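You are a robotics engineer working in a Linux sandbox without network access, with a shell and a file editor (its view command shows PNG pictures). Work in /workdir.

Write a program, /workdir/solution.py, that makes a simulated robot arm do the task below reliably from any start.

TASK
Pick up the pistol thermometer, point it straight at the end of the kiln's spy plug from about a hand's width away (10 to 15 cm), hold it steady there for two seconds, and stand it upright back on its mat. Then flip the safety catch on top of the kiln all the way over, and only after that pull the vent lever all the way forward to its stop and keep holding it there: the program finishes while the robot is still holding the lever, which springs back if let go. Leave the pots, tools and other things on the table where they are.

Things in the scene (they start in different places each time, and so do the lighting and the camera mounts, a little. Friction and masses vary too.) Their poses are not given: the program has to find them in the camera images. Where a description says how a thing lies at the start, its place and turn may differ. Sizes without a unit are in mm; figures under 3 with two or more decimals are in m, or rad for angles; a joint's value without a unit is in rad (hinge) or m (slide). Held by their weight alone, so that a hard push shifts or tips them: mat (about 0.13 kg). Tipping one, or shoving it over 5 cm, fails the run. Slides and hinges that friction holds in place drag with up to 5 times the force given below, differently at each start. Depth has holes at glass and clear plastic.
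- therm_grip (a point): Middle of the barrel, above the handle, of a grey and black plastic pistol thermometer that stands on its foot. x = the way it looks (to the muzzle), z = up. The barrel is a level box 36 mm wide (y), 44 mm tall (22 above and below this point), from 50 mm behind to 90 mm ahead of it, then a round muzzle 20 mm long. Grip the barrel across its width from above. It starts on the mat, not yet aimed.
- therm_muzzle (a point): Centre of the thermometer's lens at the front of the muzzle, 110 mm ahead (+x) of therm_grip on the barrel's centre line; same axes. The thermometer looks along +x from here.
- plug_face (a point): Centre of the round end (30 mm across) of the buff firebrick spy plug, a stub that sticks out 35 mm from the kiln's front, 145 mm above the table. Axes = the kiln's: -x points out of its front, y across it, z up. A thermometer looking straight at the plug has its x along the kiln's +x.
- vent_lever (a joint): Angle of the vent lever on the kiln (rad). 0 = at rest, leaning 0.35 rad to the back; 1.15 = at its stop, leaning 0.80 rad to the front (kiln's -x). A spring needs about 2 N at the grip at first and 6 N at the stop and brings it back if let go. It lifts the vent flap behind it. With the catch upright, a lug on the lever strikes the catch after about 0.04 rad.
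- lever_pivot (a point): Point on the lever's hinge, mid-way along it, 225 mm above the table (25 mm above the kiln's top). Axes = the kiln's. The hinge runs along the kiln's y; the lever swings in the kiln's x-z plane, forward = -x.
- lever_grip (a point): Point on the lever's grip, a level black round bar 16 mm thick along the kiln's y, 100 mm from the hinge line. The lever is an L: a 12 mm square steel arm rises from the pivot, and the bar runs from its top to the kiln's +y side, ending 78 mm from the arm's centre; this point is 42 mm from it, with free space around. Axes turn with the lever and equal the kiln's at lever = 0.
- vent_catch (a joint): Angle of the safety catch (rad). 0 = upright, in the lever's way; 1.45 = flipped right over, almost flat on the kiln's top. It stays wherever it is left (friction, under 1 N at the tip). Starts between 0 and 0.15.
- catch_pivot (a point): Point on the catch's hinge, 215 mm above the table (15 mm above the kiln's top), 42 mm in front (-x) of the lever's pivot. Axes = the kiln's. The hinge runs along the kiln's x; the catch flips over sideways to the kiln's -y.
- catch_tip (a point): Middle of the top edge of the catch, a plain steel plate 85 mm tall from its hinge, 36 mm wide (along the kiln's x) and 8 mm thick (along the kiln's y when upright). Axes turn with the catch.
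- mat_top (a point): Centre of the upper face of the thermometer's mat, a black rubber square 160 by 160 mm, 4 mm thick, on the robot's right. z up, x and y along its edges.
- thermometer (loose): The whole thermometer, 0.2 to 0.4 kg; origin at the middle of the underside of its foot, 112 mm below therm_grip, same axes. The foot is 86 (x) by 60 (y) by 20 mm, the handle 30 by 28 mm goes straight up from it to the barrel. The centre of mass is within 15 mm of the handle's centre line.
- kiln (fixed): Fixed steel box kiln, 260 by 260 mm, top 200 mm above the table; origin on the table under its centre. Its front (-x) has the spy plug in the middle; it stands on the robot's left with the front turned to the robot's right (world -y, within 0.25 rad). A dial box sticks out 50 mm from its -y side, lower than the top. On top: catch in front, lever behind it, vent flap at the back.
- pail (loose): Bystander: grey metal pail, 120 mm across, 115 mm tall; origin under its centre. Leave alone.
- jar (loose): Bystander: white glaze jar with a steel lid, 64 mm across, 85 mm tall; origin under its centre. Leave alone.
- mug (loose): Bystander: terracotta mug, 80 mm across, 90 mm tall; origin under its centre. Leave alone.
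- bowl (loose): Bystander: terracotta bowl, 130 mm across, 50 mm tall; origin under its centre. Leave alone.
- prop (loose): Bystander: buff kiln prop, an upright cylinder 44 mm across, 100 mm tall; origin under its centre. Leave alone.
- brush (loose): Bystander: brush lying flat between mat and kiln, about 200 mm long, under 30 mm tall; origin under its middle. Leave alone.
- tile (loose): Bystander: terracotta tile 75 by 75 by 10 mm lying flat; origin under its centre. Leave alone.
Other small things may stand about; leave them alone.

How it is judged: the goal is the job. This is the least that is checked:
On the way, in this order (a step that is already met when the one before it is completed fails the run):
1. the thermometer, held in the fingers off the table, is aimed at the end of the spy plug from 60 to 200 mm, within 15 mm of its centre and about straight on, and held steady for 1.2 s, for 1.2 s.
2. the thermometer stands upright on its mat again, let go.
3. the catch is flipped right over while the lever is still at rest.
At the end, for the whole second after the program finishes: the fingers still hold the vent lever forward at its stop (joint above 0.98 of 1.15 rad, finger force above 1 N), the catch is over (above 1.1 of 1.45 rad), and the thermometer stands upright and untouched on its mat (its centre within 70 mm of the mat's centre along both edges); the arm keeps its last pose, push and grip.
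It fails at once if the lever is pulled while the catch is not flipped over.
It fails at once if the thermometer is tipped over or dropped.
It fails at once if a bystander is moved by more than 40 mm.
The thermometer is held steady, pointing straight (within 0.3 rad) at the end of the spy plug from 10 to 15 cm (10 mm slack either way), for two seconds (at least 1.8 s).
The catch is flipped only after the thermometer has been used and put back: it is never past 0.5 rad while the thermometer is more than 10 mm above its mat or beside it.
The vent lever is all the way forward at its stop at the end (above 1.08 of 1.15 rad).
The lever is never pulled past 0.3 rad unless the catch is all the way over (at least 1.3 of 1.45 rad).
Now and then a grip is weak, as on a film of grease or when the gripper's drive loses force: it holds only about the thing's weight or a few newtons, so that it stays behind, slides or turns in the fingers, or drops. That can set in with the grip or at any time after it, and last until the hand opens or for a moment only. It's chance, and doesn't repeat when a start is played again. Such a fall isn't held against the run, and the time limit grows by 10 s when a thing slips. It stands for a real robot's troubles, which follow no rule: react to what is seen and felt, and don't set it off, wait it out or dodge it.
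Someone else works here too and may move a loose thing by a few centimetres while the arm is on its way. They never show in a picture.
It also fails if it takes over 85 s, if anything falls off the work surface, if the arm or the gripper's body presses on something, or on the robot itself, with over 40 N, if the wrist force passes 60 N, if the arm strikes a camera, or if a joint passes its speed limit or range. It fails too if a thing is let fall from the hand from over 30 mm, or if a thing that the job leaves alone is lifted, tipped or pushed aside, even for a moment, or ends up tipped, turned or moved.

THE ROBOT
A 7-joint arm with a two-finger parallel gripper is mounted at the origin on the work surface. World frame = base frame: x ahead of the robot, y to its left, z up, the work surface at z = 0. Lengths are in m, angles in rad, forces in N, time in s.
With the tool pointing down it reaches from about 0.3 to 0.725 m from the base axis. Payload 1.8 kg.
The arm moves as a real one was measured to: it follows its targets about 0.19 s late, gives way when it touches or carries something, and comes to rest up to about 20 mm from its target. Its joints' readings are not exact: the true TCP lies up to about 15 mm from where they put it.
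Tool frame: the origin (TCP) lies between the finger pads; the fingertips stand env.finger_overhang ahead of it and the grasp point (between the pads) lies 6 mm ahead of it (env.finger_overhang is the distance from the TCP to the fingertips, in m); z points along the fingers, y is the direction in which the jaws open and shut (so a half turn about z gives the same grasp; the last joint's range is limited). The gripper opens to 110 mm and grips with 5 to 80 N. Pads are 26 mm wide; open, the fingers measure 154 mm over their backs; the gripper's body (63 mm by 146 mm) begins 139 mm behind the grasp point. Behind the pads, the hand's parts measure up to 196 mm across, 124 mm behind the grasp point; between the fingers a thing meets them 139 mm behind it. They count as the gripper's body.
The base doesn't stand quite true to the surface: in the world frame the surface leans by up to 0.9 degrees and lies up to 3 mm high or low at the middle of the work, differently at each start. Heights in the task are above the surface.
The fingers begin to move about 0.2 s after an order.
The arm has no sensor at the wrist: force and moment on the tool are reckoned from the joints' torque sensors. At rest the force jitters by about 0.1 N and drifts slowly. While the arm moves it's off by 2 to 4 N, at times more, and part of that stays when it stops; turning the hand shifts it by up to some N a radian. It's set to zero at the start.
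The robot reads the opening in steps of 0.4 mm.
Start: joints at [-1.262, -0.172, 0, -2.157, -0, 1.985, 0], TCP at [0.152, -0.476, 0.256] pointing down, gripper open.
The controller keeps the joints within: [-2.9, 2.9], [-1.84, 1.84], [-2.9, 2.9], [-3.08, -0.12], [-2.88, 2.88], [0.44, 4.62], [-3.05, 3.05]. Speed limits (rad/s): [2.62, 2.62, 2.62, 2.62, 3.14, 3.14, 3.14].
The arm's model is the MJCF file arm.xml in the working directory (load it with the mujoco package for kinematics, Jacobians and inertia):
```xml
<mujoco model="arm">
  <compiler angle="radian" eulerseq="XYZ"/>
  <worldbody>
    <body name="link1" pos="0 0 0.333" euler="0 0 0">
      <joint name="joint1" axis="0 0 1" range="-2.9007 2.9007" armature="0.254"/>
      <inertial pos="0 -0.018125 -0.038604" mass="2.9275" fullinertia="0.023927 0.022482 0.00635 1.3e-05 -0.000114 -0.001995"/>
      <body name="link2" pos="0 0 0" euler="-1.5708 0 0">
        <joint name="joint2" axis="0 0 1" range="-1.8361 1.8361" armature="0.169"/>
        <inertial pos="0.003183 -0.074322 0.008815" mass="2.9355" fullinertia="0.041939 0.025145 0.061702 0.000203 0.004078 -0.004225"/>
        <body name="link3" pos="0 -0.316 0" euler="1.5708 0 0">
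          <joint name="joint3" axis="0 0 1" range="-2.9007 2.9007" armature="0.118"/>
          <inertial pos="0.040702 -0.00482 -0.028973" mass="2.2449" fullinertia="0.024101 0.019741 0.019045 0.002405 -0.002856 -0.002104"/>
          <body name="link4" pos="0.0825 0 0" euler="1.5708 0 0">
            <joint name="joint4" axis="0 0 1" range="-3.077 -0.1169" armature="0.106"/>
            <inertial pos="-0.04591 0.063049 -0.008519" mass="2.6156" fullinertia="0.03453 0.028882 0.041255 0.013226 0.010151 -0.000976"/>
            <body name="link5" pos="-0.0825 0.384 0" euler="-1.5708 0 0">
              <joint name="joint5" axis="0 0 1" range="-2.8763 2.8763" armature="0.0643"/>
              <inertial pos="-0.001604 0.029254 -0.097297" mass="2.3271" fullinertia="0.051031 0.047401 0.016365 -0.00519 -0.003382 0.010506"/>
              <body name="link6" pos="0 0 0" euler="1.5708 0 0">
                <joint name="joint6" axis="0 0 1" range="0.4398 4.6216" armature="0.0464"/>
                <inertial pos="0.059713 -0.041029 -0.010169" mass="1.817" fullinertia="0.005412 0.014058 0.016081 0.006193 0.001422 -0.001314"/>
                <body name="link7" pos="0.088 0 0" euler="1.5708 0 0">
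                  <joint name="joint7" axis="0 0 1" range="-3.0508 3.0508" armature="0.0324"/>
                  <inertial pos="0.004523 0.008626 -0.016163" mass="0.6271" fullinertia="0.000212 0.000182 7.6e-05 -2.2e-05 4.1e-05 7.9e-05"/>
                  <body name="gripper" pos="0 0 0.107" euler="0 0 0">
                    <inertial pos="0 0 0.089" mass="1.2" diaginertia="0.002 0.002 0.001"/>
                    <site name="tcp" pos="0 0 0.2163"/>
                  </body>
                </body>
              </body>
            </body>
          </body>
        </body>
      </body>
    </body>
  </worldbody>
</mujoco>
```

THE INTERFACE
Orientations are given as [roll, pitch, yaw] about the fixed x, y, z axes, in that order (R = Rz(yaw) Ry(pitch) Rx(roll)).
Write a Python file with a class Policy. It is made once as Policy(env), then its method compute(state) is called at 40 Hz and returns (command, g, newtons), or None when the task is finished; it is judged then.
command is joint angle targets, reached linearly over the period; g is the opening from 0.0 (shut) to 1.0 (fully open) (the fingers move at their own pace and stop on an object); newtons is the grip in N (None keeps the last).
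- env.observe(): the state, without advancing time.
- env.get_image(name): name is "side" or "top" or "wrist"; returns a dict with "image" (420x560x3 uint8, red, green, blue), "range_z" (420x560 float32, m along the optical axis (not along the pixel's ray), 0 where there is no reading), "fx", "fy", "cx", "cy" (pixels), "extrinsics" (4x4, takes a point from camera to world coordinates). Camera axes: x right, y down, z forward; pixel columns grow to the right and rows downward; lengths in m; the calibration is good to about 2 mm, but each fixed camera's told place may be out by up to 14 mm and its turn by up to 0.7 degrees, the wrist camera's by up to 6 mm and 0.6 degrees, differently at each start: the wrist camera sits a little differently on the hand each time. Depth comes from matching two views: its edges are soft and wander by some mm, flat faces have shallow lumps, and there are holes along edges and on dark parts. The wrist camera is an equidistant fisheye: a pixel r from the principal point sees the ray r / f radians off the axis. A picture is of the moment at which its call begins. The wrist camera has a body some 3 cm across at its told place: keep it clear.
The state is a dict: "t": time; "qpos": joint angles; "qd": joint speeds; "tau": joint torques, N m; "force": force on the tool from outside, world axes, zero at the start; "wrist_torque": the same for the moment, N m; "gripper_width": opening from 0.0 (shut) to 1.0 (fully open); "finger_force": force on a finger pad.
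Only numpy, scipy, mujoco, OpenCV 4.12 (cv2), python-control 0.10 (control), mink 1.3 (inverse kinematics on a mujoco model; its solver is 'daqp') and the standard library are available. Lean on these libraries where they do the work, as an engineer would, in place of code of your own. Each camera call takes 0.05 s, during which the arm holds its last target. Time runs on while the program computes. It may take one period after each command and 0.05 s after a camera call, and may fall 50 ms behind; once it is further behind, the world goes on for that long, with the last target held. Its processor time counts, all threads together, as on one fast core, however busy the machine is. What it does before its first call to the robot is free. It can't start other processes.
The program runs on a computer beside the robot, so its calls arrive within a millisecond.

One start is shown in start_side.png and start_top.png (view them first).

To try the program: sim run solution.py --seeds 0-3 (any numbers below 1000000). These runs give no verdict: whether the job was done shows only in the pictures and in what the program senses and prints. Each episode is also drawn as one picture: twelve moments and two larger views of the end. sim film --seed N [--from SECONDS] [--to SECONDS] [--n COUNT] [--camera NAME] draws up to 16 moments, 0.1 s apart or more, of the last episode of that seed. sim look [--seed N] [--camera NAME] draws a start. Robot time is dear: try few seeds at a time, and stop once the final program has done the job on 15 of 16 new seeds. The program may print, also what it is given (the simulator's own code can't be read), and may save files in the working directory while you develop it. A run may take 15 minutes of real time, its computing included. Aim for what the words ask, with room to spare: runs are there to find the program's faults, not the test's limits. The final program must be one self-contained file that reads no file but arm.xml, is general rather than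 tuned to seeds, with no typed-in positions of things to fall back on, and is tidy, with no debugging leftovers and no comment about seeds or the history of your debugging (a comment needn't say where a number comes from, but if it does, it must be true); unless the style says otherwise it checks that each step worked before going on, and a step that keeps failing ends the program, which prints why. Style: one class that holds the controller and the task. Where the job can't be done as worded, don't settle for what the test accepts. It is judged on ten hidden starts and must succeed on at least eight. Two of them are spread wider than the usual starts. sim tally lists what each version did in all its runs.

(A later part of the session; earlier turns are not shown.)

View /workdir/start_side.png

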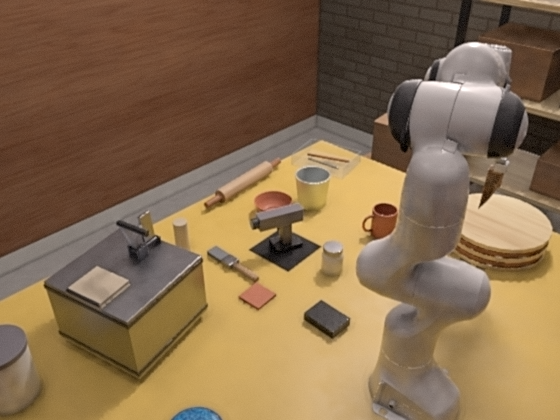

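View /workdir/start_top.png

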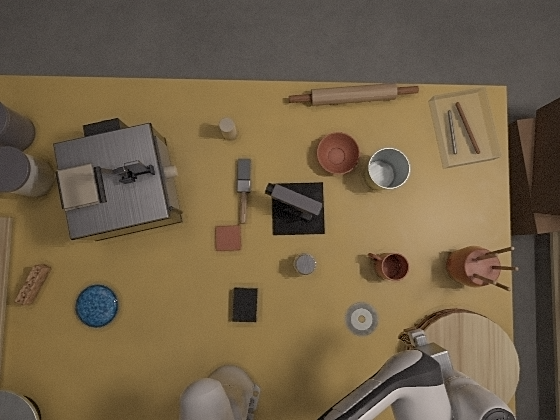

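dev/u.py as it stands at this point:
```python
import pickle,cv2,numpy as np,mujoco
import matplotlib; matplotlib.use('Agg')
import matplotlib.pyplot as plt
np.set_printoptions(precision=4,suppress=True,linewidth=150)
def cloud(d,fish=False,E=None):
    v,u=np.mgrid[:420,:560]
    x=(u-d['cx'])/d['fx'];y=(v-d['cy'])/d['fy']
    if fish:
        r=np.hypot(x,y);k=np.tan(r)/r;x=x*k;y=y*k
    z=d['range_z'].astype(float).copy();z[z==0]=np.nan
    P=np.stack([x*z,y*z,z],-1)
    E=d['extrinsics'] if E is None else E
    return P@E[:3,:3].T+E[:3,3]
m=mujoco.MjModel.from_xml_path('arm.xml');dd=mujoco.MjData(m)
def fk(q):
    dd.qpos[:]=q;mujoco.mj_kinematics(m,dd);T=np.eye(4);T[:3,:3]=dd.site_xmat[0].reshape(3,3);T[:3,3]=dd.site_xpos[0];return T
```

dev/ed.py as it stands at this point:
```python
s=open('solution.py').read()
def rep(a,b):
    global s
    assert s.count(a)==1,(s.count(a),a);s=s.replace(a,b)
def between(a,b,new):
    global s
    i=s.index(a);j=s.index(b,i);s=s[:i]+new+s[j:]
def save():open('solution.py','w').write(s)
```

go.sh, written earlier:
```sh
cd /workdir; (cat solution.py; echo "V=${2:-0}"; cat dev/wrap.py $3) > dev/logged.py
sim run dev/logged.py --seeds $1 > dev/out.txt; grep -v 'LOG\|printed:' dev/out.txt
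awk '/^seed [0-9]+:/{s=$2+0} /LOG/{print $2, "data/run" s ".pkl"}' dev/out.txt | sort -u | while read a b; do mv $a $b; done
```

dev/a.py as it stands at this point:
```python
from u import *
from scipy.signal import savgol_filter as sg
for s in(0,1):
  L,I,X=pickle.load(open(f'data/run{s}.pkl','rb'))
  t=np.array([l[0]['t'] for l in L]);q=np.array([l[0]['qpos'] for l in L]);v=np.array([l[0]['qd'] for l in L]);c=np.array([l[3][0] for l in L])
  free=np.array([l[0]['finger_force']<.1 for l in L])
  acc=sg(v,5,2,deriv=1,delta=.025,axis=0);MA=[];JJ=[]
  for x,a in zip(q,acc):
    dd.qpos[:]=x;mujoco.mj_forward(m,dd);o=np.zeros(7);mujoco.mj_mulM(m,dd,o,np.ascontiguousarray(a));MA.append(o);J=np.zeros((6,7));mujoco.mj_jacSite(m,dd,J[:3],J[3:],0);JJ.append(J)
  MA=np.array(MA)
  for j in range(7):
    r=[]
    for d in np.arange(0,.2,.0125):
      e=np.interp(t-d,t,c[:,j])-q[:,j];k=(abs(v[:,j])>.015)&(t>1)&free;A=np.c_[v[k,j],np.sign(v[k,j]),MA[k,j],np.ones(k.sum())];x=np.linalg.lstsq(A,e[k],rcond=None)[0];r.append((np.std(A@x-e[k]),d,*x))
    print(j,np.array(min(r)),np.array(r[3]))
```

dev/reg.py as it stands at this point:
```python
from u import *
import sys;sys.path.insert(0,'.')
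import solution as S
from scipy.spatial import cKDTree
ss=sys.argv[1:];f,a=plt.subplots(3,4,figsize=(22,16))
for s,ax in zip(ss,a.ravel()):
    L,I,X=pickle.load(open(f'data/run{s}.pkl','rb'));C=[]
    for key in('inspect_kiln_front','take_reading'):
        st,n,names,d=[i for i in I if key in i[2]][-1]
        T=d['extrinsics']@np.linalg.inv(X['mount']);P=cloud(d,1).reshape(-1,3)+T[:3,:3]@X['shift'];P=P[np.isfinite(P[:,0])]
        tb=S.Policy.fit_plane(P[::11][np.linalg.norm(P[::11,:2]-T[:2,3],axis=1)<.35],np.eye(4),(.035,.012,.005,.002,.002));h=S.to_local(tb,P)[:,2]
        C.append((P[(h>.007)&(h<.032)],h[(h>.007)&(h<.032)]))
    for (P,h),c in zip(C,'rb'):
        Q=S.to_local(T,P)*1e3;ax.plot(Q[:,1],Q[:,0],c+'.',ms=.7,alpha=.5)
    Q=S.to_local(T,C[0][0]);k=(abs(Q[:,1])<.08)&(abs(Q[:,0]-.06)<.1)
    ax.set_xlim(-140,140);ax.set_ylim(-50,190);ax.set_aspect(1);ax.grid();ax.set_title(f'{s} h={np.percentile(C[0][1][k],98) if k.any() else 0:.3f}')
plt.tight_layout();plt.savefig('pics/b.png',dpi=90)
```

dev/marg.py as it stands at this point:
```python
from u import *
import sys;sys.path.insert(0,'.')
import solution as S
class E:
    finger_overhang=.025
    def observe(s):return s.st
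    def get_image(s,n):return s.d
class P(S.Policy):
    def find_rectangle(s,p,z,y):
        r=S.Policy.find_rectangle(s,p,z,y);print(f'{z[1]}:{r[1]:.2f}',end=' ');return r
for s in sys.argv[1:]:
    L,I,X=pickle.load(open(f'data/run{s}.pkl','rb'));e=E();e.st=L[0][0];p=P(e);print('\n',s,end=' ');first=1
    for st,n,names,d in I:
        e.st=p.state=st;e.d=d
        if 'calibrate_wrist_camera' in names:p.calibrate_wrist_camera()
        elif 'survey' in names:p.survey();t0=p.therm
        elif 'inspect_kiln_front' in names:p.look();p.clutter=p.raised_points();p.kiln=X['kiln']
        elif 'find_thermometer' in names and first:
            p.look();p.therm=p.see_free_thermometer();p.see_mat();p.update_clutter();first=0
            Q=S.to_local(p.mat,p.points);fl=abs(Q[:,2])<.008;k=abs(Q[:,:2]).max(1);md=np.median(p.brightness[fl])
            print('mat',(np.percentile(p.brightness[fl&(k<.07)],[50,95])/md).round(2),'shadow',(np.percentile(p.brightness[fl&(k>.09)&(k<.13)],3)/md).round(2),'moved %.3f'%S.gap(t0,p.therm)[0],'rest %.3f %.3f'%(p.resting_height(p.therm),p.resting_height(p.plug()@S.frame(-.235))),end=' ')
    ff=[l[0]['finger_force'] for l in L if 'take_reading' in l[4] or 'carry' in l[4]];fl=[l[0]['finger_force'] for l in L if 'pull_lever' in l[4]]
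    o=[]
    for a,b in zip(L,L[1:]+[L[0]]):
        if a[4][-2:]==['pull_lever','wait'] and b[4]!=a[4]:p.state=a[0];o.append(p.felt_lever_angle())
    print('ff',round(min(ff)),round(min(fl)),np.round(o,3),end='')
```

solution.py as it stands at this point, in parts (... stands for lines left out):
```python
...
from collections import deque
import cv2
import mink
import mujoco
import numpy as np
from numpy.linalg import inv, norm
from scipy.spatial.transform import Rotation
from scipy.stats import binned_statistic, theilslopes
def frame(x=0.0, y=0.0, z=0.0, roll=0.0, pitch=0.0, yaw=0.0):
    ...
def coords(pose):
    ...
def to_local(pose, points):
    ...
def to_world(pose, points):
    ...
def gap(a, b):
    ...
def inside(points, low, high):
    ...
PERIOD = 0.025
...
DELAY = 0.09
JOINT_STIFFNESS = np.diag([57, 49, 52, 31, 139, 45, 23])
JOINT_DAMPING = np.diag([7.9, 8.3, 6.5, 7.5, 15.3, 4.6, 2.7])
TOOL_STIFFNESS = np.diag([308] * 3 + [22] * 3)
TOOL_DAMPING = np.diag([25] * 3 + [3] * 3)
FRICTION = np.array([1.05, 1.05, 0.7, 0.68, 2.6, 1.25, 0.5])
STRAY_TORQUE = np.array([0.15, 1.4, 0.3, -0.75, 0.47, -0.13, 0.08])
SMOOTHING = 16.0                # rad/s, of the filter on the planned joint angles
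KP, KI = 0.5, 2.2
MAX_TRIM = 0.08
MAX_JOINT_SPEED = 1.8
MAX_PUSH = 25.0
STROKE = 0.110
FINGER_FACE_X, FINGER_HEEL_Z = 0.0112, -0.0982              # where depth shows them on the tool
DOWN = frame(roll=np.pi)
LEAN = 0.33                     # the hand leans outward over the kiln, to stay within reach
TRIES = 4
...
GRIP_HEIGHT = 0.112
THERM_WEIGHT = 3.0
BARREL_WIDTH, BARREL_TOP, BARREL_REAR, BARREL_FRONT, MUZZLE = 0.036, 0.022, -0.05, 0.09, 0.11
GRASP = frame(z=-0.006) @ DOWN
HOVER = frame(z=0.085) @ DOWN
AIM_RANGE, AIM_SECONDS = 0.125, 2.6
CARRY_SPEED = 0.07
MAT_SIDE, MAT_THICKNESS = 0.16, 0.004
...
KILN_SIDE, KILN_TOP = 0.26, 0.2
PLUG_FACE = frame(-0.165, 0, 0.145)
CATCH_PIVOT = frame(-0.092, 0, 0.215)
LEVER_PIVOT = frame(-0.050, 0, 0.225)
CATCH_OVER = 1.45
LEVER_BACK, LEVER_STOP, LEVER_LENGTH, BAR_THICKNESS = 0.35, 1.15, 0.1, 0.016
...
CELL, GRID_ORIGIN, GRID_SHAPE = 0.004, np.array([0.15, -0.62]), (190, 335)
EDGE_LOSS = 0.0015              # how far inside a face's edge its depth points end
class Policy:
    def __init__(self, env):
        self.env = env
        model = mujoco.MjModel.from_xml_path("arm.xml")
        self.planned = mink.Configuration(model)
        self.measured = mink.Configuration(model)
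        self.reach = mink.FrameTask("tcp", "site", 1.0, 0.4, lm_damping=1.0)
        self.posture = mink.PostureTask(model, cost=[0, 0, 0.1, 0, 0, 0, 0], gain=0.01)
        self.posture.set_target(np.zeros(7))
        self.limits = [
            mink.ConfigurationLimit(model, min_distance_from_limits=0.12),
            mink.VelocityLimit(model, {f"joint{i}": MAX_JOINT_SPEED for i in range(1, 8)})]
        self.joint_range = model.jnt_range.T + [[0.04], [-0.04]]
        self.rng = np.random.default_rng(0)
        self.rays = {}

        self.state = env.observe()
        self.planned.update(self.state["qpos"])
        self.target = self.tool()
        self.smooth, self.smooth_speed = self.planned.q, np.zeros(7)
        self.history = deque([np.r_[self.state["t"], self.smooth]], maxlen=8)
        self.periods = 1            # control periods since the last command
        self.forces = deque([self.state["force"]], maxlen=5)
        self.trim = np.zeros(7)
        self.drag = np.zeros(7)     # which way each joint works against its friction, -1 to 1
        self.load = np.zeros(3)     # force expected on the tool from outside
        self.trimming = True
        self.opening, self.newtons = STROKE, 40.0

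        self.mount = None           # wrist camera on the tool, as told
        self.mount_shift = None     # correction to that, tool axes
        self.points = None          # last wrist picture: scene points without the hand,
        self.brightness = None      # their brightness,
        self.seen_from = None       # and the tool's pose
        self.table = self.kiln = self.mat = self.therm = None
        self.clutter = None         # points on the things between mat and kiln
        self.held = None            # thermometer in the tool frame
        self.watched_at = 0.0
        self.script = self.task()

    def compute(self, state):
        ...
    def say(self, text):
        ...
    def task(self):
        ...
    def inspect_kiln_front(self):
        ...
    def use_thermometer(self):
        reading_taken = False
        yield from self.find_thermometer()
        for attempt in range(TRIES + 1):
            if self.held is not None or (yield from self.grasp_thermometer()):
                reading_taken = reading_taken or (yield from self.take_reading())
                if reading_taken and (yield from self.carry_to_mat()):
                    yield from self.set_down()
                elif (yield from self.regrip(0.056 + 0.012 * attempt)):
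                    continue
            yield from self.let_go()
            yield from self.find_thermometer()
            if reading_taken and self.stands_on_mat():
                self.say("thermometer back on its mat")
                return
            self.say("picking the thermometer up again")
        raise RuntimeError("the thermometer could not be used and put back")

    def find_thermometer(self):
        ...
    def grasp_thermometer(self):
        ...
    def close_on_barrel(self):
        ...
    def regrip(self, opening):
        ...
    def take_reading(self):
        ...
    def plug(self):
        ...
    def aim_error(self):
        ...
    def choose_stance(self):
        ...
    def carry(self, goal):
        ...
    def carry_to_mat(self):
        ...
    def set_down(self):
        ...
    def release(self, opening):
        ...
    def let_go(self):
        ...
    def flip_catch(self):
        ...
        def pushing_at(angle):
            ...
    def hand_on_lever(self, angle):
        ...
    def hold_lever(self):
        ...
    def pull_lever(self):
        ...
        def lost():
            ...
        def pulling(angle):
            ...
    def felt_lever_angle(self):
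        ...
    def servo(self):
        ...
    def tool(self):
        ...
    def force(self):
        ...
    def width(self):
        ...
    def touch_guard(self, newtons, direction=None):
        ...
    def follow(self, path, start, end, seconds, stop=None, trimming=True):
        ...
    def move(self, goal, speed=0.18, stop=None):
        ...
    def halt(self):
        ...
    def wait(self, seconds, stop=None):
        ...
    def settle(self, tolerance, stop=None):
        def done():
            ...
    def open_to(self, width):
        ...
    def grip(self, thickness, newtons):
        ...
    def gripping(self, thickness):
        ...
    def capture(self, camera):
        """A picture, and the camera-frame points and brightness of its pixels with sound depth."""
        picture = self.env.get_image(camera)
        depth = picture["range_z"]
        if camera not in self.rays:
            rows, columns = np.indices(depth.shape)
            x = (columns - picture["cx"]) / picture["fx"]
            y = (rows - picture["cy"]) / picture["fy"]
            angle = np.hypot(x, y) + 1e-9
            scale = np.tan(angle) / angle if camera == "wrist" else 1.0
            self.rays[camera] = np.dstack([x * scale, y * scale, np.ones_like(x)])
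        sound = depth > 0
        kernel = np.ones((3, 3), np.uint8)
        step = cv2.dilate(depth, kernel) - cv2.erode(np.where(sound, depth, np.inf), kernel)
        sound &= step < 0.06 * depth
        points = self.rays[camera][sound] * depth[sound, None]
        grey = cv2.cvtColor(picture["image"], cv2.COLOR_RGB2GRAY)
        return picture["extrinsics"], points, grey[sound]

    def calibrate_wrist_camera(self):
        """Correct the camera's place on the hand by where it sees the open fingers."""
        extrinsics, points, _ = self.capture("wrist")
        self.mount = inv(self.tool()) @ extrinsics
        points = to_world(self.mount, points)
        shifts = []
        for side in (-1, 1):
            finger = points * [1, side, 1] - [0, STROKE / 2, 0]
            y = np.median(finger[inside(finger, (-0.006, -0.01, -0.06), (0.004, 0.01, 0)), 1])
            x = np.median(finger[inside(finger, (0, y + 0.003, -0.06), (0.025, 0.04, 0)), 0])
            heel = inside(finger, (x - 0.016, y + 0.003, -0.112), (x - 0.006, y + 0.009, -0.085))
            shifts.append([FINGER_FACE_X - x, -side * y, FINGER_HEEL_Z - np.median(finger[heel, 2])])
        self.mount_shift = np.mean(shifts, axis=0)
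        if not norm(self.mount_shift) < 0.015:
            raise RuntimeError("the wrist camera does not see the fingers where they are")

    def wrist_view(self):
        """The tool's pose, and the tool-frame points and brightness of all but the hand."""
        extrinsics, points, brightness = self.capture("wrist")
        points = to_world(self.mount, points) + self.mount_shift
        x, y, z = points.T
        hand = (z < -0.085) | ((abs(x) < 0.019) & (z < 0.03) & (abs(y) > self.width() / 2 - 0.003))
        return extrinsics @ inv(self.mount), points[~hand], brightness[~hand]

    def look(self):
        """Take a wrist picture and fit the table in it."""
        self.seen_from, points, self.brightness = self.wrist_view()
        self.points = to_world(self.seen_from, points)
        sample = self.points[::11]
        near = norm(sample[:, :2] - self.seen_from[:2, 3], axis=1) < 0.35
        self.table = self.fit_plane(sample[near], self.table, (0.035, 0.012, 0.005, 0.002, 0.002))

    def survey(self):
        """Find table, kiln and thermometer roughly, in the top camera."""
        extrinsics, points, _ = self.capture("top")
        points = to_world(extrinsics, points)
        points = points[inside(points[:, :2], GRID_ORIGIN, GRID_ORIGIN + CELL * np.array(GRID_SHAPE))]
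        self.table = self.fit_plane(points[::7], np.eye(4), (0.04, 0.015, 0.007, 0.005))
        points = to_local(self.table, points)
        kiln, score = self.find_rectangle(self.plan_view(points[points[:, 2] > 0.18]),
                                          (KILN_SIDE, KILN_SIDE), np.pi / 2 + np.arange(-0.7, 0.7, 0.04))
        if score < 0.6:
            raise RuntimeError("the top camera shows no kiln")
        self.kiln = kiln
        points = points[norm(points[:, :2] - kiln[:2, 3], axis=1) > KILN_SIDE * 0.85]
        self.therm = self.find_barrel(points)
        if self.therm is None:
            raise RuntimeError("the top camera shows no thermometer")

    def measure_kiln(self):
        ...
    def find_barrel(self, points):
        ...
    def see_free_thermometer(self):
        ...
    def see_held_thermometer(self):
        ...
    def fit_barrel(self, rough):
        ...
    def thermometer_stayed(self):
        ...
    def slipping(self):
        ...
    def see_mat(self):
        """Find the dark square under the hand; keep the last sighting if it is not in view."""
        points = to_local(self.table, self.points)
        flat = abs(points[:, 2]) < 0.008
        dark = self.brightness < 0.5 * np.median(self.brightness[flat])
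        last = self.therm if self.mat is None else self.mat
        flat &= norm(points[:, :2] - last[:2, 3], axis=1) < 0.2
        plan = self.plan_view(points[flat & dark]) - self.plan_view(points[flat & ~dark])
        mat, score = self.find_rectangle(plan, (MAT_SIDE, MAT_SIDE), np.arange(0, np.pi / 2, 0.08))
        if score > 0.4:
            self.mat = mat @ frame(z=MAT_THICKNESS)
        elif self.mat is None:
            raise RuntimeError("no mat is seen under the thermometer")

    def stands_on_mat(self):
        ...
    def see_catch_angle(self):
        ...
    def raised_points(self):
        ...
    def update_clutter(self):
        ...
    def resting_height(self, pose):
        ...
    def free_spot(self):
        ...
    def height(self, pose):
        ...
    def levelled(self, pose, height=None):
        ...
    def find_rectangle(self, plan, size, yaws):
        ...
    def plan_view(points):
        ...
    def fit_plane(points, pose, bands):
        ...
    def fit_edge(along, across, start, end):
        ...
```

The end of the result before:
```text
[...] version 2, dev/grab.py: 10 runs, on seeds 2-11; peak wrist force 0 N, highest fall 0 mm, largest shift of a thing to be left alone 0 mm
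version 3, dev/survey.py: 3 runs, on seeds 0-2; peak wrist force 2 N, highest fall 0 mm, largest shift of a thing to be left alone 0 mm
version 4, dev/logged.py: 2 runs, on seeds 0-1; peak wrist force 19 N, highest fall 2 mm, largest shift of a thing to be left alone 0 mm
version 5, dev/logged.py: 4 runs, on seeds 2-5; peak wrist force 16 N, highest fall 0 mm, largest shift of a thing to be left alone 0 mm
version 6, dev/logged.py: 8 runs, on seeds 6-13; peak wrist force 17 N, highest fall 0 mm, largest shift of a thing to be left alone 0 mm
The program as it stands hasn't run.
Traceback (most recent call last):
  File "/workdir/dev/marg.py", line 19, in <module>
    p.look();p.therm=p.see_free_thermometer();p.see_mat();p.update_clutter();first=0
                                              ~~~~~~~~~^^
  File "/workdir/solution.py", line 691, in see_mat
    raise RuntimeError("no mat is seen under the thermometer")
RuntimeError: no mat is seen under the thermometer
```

```bash
cd /workdir; cat > dev/a.py <<'E'
from u import *
import sys;sys.path.insert(0,'.')
import solution as S
f,a=plt.subplots(3,4,figsize=(22,13))
for c,s in enumerate((4,5,10,7)):
    L,I,X=pickle.load(open(f'data/run{s}.pkl','rb'));d=[i for i in I if 'find_thermometer' in i[2]][0][3]
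    P=cloud(d,1);Q=P.reshape(-1,3)[::11];tb=S.Policy.fit_plane(Q[np.isfinite(Q[:,0])],np.eye(4),(.035,.012,.005,.002,.002))
    a[0,c].imshow(d['image']);a[1,c].imshow(S.to_local(tb,P)[...,2],vmin=-.002,vmax=.007,cmap='turbo');g=d['image'].max(2);a[2,c].imshow(g/np.median(g),vmin=0,vmax=1.2,cmap='turbo')
plt.tight_layout();plt.savefig('pics/b.png',dpi=75)
E
python dev/a.py; wc -l solution.py
```

View /workdir/pics/b.png

```text
795 solution.py
```

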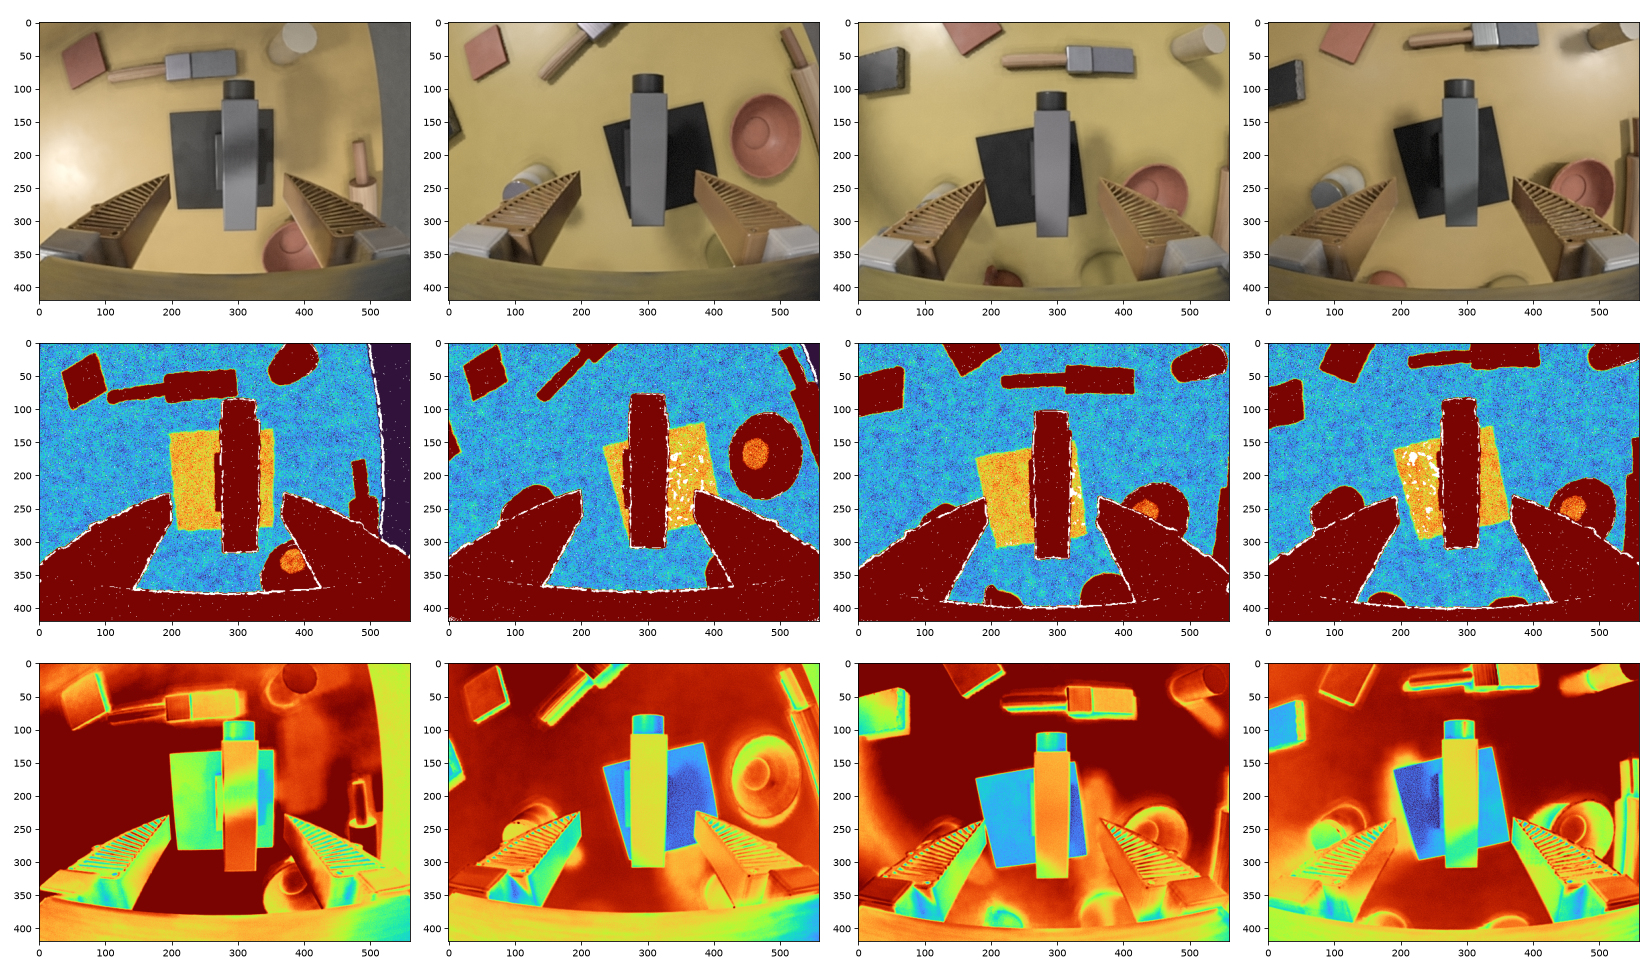

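```bash
cd /workdir; cat > dev/e5.py <<'E'
from ed import *
between('        """Find the dark square','        mat, score =','''        """Find the low square step under the hand; keep the last sighting if it is hidden."""
        points = to_local(self.table, self.points)
        last = self.therm if self.mat is None else self.mat
        near = norm(points[:, :2] - last[:2, 3], axis=1) < 0.2
        points = points[near & (abs(points[:, 2]) < MAT_THICKNESS + 0.003)]
        raised = points[:, 2] > MAT_THICKNESS / 2
        plan = self.plan_view(points[raised]) - self.plan_view(points[~raised])
''')
rep('if score > 0.4:','if score > 0.3:')
rep('        self.brightness = None      # their brightness,\n','')
rep('"""A picture, and the camera-frame points and brightness of its pixels with sound depth."""','"""A camera\'s pose, and its camera-frame points but for those smeared along edges."""')
between('        points = self.rays[camera][sound]','    def calibrate','''        return picture["extrinsics"], self.rays[camera][sound] * depth[sound, None]

''')
rep('extrinsics, points, _ = self.capture("wrist")','extrinsics, points = self.capture("wrist")')
rep('extrinsics, points, _ = self.capture("top")','extrinsics, points = self.capture("top")')
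rep('extrinsics, points, brightness =','extrinsics, points =')
rep('points and brightness of all','points of all');rep(', brightness[~hand]','');rep('points, self.brightness =','points =')
save()
E
python dev/e5.py; sed -i "s/;md=np.median(p.brightness\[fl\])//; s/print('mat',.*'moved/print('moved/" dev/marg.py; python dev/marg.py 2 3 4 5 6 7 8 9 10 11 12 13
cat > dev/fault.py <<'E'
_Q=Policy
class Policy(_Q):
    on=None;done=False;t0=None
    def compute(s,st):
        if s.on and GREASE: st=dict(st,finger_force=s.newtons)
        r=_Q.compute(s,st)
        if r is None: return r
        if s.t0 is None and WHERE in s.log[-1][4]: s.t0=st['t']
        if s.t0 and not s.done and st['t']>=s.t0+AFTER: s.on=st['t'];s.done=True;s.say('FAULT on')
        if s.on and (r[1]>.45 or st['t']>s.on+DUR): s.on=None;s.say('FAULT off')
        return (r[0],W/.11,5.) if s.on else r
E
t(){ (echo "WHERE,AFTER,DUR,W,GREASE=$2"; cat dev/fault.py) > dev/f.py; bash dev/go.sh $1 ${3:-0} dev/f.py | grep -v 'rect\|kiln \['; }
t 12 "'take_reading',5.5,99,.0365,1" 1; t 3 "'take_reading',0,99,.0365,1"; t 8 "'carry_to_mat',1.6,99,.0365,1" 1; t 6 "'pull_lever',2,99,.03,0"
```

```text

 2 0.26:0.92 0.036:0.91 0.036:0.96 0.16:0.87 moved 0.011 rest 0.112 0.112 ff 50 40 [1.187 1.196]
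 3 0.26:0.91 0.036:0.92 0.036:0.93 0.16:0.87 moved 0.006 rest 0.112 0.138 ff 50 40 [1.185 1.192]
 4 0.26:0.91 0.036:0.90 0.036:0.94 0.16:0.84 moved 0.029 rest 0.112 0.112 ff 50 40 [1.177 1.186]
 5 0.26:0.91 0.036:0.92 0.036:0.94 0.16:0.75 moved 0.025 rest 0.112 0.137 ff 50 40 [1.173 1.181]
 6 0.26:0.92 0.036:0.90 0.036:0.97 0.16:0.86 moved 0.010 rest 0.112 0.132 ff 50 40 [1.181 1.188]
 7 0.26:0.92 0.036:0.91 0.036:0.93 0.16:0.85 moved 0.013 rest 0.112 0.138 ff 50 40 [1.161 1.168]
 8 0.26:0.91 0.036:0.93 0.036:0.94 0.16:0.80 moved 0.010 rest 0.112 0.139 ff 50 40 [1.183 1.191]
 9 0.26:0.91 0.036:0.95 0.036:0.95 0.16:0.81 moved 0.018 rest 0.112 0.132 ff 50 40 [1.184 1.192]
 10 0.26:0.92 0.036:0.96 0.036:0.93 0.16:0.87 moved 0.024 rest 0.112 0.134 ff 50 40 [1.183 1.192]
 11 0.26:0.91 0.036:0.88 0.036:0.92 0.16:0.79 moved 0.030 rest 0.112 0.112 ff 50 40 [1.181 1.189]
 12 0.26:0.90 0.036:0.91 0.036:0.93 0.16:0.76 moved 0.027 rest 0.112 0.141 ff 50 40 [1.184 1.191]
 13 0.26:0.92 0.036:0.89 0.036:0.93 0.16:0.87 moved 0.018 rest 0.112 0.112 ff 50 40 [1.179 1.188]seed 12: ran (10.4 s, 0.3 s of it while the program computed)
  peaks (forces smoothed over 0.04 s; joint_speed as a share of its limit): {'wrist_N': 2.15, 'joint_speed': 0.3}
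      6.0 s    barrel (array([ 0.582 , -0.33  ,  0.1154, -0.0008, -0.0003,  2.1578]), array([-0.0174,  0.0054, -0.0717,  0.0122,  0.0036,  0.0404]))
      6.6 s    barrel (array([ 0.5815, -0.3308,  0.1154,  0.0013,  0.0002,  2.1541]), array([ 0.0004,  0.0028, -0.0916,  0.0039, -0.0023, -0.0037]))
      7.2 s    barrel (array([ 0.5819, -0.33  ,  0.1154,  0.0009, -0.0008,  2.1591]), array([-0.0007, -0.0003, -0.0654, -0.0014,  0.0015,  0.0029]))
      8.3 s    barrel (array([ 0.5824, -0.3282,  0.1154, -0.0004, -0.0001,  2.1602]), array([ 0.0018, -0.0018, -0.0024, -0.0022, -0.0009,  0.0058]))
      9.1 s    barrel (array([ 0.5806, -0.33  ,  0.1155,  0.0024, -0.0004,  2.1554]), array([ 0.0016,  0.0003, -0.0001, -0.0001, -0.0016,  0.0011]))
      9.1 s  stopped: there is no room in front of the spy plug
seed 12 drawn, picture: /workdir/pics/film_30_12.png
1 run
seed 3: ran (46.18 s, 0.25 s of it while the program computed)
  peaks (forces smoothed over 0.04 s; joint_speed as a share of its limit): {'wrist_N': 15.54, 'joint_speed': 0.57}
      8.3 s  FAULT on
      8.7 s  the thermometer is not steady in the hand: gripping it anew
     10.1 s  FAULT off
     20.3 s  reading taken from 126 mm, 4.2 mm off the plug's centre
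     26.3 s    on mat [-0.0013  0.0017 -0.0002 -0.0019 -0.0004  0.1812]
     26.3 s  thermometer back on its mat
     36.1 s  catch at 1.45 rad
     44.9 s  holding the lever at its stop, 1.19 rad
seed 3 drawn, picture: /workdir/pics/film_31_3.png
1 run
seed 8: ran (54.53 s, 0.26 s of it while the program computed)
  peaks (forces smoothed over 0.04 s; joint_speed as a share of its limit): {'wrist_N': 15.58, 'joint_speed': 0.58}
      5.9 s    barrel (array([ 0.528 , -0.2973,  0.116 ,  0.0011,  0.0003,  1.2972]), array([ 0.002 , -0.0087, -0.0869,  0.0073,  0.0124,  0.0143]))
      7.0 s    barrel (array([ 0.5281, -0.2969,  0.1159, -0.0011,  0.0001,  1.2978]), array([-0.0016,  0.0021, -0.066 , -0.0008, -0.0016, -0.002 ]))
      8.1 s    barrel (array([ 0.5281, -0.2951,  0.116 ,  0.0001, -0.0002,  1.3011]), array([ 0.0028,  0.0005, -0.0018, -0.001 , -0.0007,  0.0059]))
      8.8 s    barrel (array([ 0.5282, -0.2952,  0.1159,  0.001 , -0.0002,  1.2981]), array([ 0.0028,  0.0002, -0.0003, -0.0007, -0.0002,  0.0027]))
     14.9 s    barrel (array([ 0.6182, -0.0474,  0.1412,  0.0046,  0.0088,  1.717 ]), array([ 0.0026,  0.0001, -0.0003, -0.0036,  0.0002,  0.0017]))
     16.3 s    barrel (array([ 0.6157, -0.0467,  0.1457,  0.0017, -0.0014,  1.7228]), array([ 0.0027,  0.0001, -0.0003, -0.0033, -0.0001,  0.0015]))
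     18.9 s    barrel (array([ 0.6156, -0.0465,  0.1457,  0.0032, -0.0012,  1.7232]), array([ 0.0026,  0.0002, -0.0003, -0.0019, -0.    ,  0.0013]))
     18.9 s  reading taken from 124 mm, 2.0 mm off the plug's centre
     20.5 s  FAULT on
     20.8 s  the thermometer is not steady in the hand: gripping it anew
     21.1 s    barrel (array([ 0.599 , -0.1677,  0.1201,  0.0069, -0.284 ,  1.7201]), array([-0.0169,  0.0006, -0.0351,  0.0168, -0.2846, -0.0027]))
     21.8 s    barrel (array([ 0.6037, -0.1541,  0.1204, -0.018 , -0.274 ,  1.713 ]), array([-0.0326,  0.0007, -0.0579,  0.0069, -0.4471, -0.0191]))
     23.5 s  FAULT off
     24.2 s    barrel (array([ 0.6057, -0.1533,  0.1196, -0.0051, -0.2693,  1.7108]), array([-0.0366, -0.0021, -0.0459,  0.0009, -0.7199, -0.0211]))
     26.2 s    barrel (array([ 0.6012, -0.1588,  0.1195, -0.0019, -0.2715,  1.7108]), array([-0.0045,  0.0056, -0.002 ,  0.008 ,  0.0052, -0.0045]))
     26.9 s    barrel (array([ 0.6056, -0.1572,  0.1197,  0.0014, -0.2632,  1.719 ]), array([-0.0041,  0.0001, -0.0033,  0.0129,  0.0153,  0.0052]))
     30.6 s    barrel (array([ 0.5566, -0.3198,  0.1299,  0.0024, -0.0032,  1.7203]), array([-0.004 , -0.    , -0.0033,  0.0149,  0.016 ,  0.0045]))
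     33.7 s    barrel (array([ 0.5569, -0.3212,  0.1159,  0.0003, -0.0001,  1.7191]), array([-0.0034,  0.002 , -0.0899,  0.0026,  0.0005, -0.005 ]))
     33.7 s    on mat [-0.0013  0.0011 -0.0001  0.0003 -0.0001  0.1991]
     33.7 s  thermometer back on its mat
     44.1 s  catch at 1.46 rad
     53.2 s  holding the lever at its stop, 1.19 rad
seed 8 drawn, picture: /workdir/pics/film_32_8.png
1 run
seed 6: ran (44.8 s, 0.25 s of it while the program computed)
  peaks (forces smoothed over 0.04 s; joint_speed as a share of its limit): {'wrist_N': 15.87, 'joint_speed': 0.57}
     12.6 s  reading taken from 124 mm, 3.1 mm off the plug's centre
     17.7 s    on mat [-0.0016  0.0018 -0.0001  0.0015  0.0003  0.0001]
     17.7 s  thermometer back on its mat
     27.3 s  catch at 1.45 rad
     33.3 s  FAULT on
     35.4 s  no firm hold on the lever: gripping it anew
     35.4 s  FAULT off
     43.5 s  holding the lever at its stop, 1.19 rad
seed 6 drawn, picture: /workdir/pics/film_33_6.png
1 run
```

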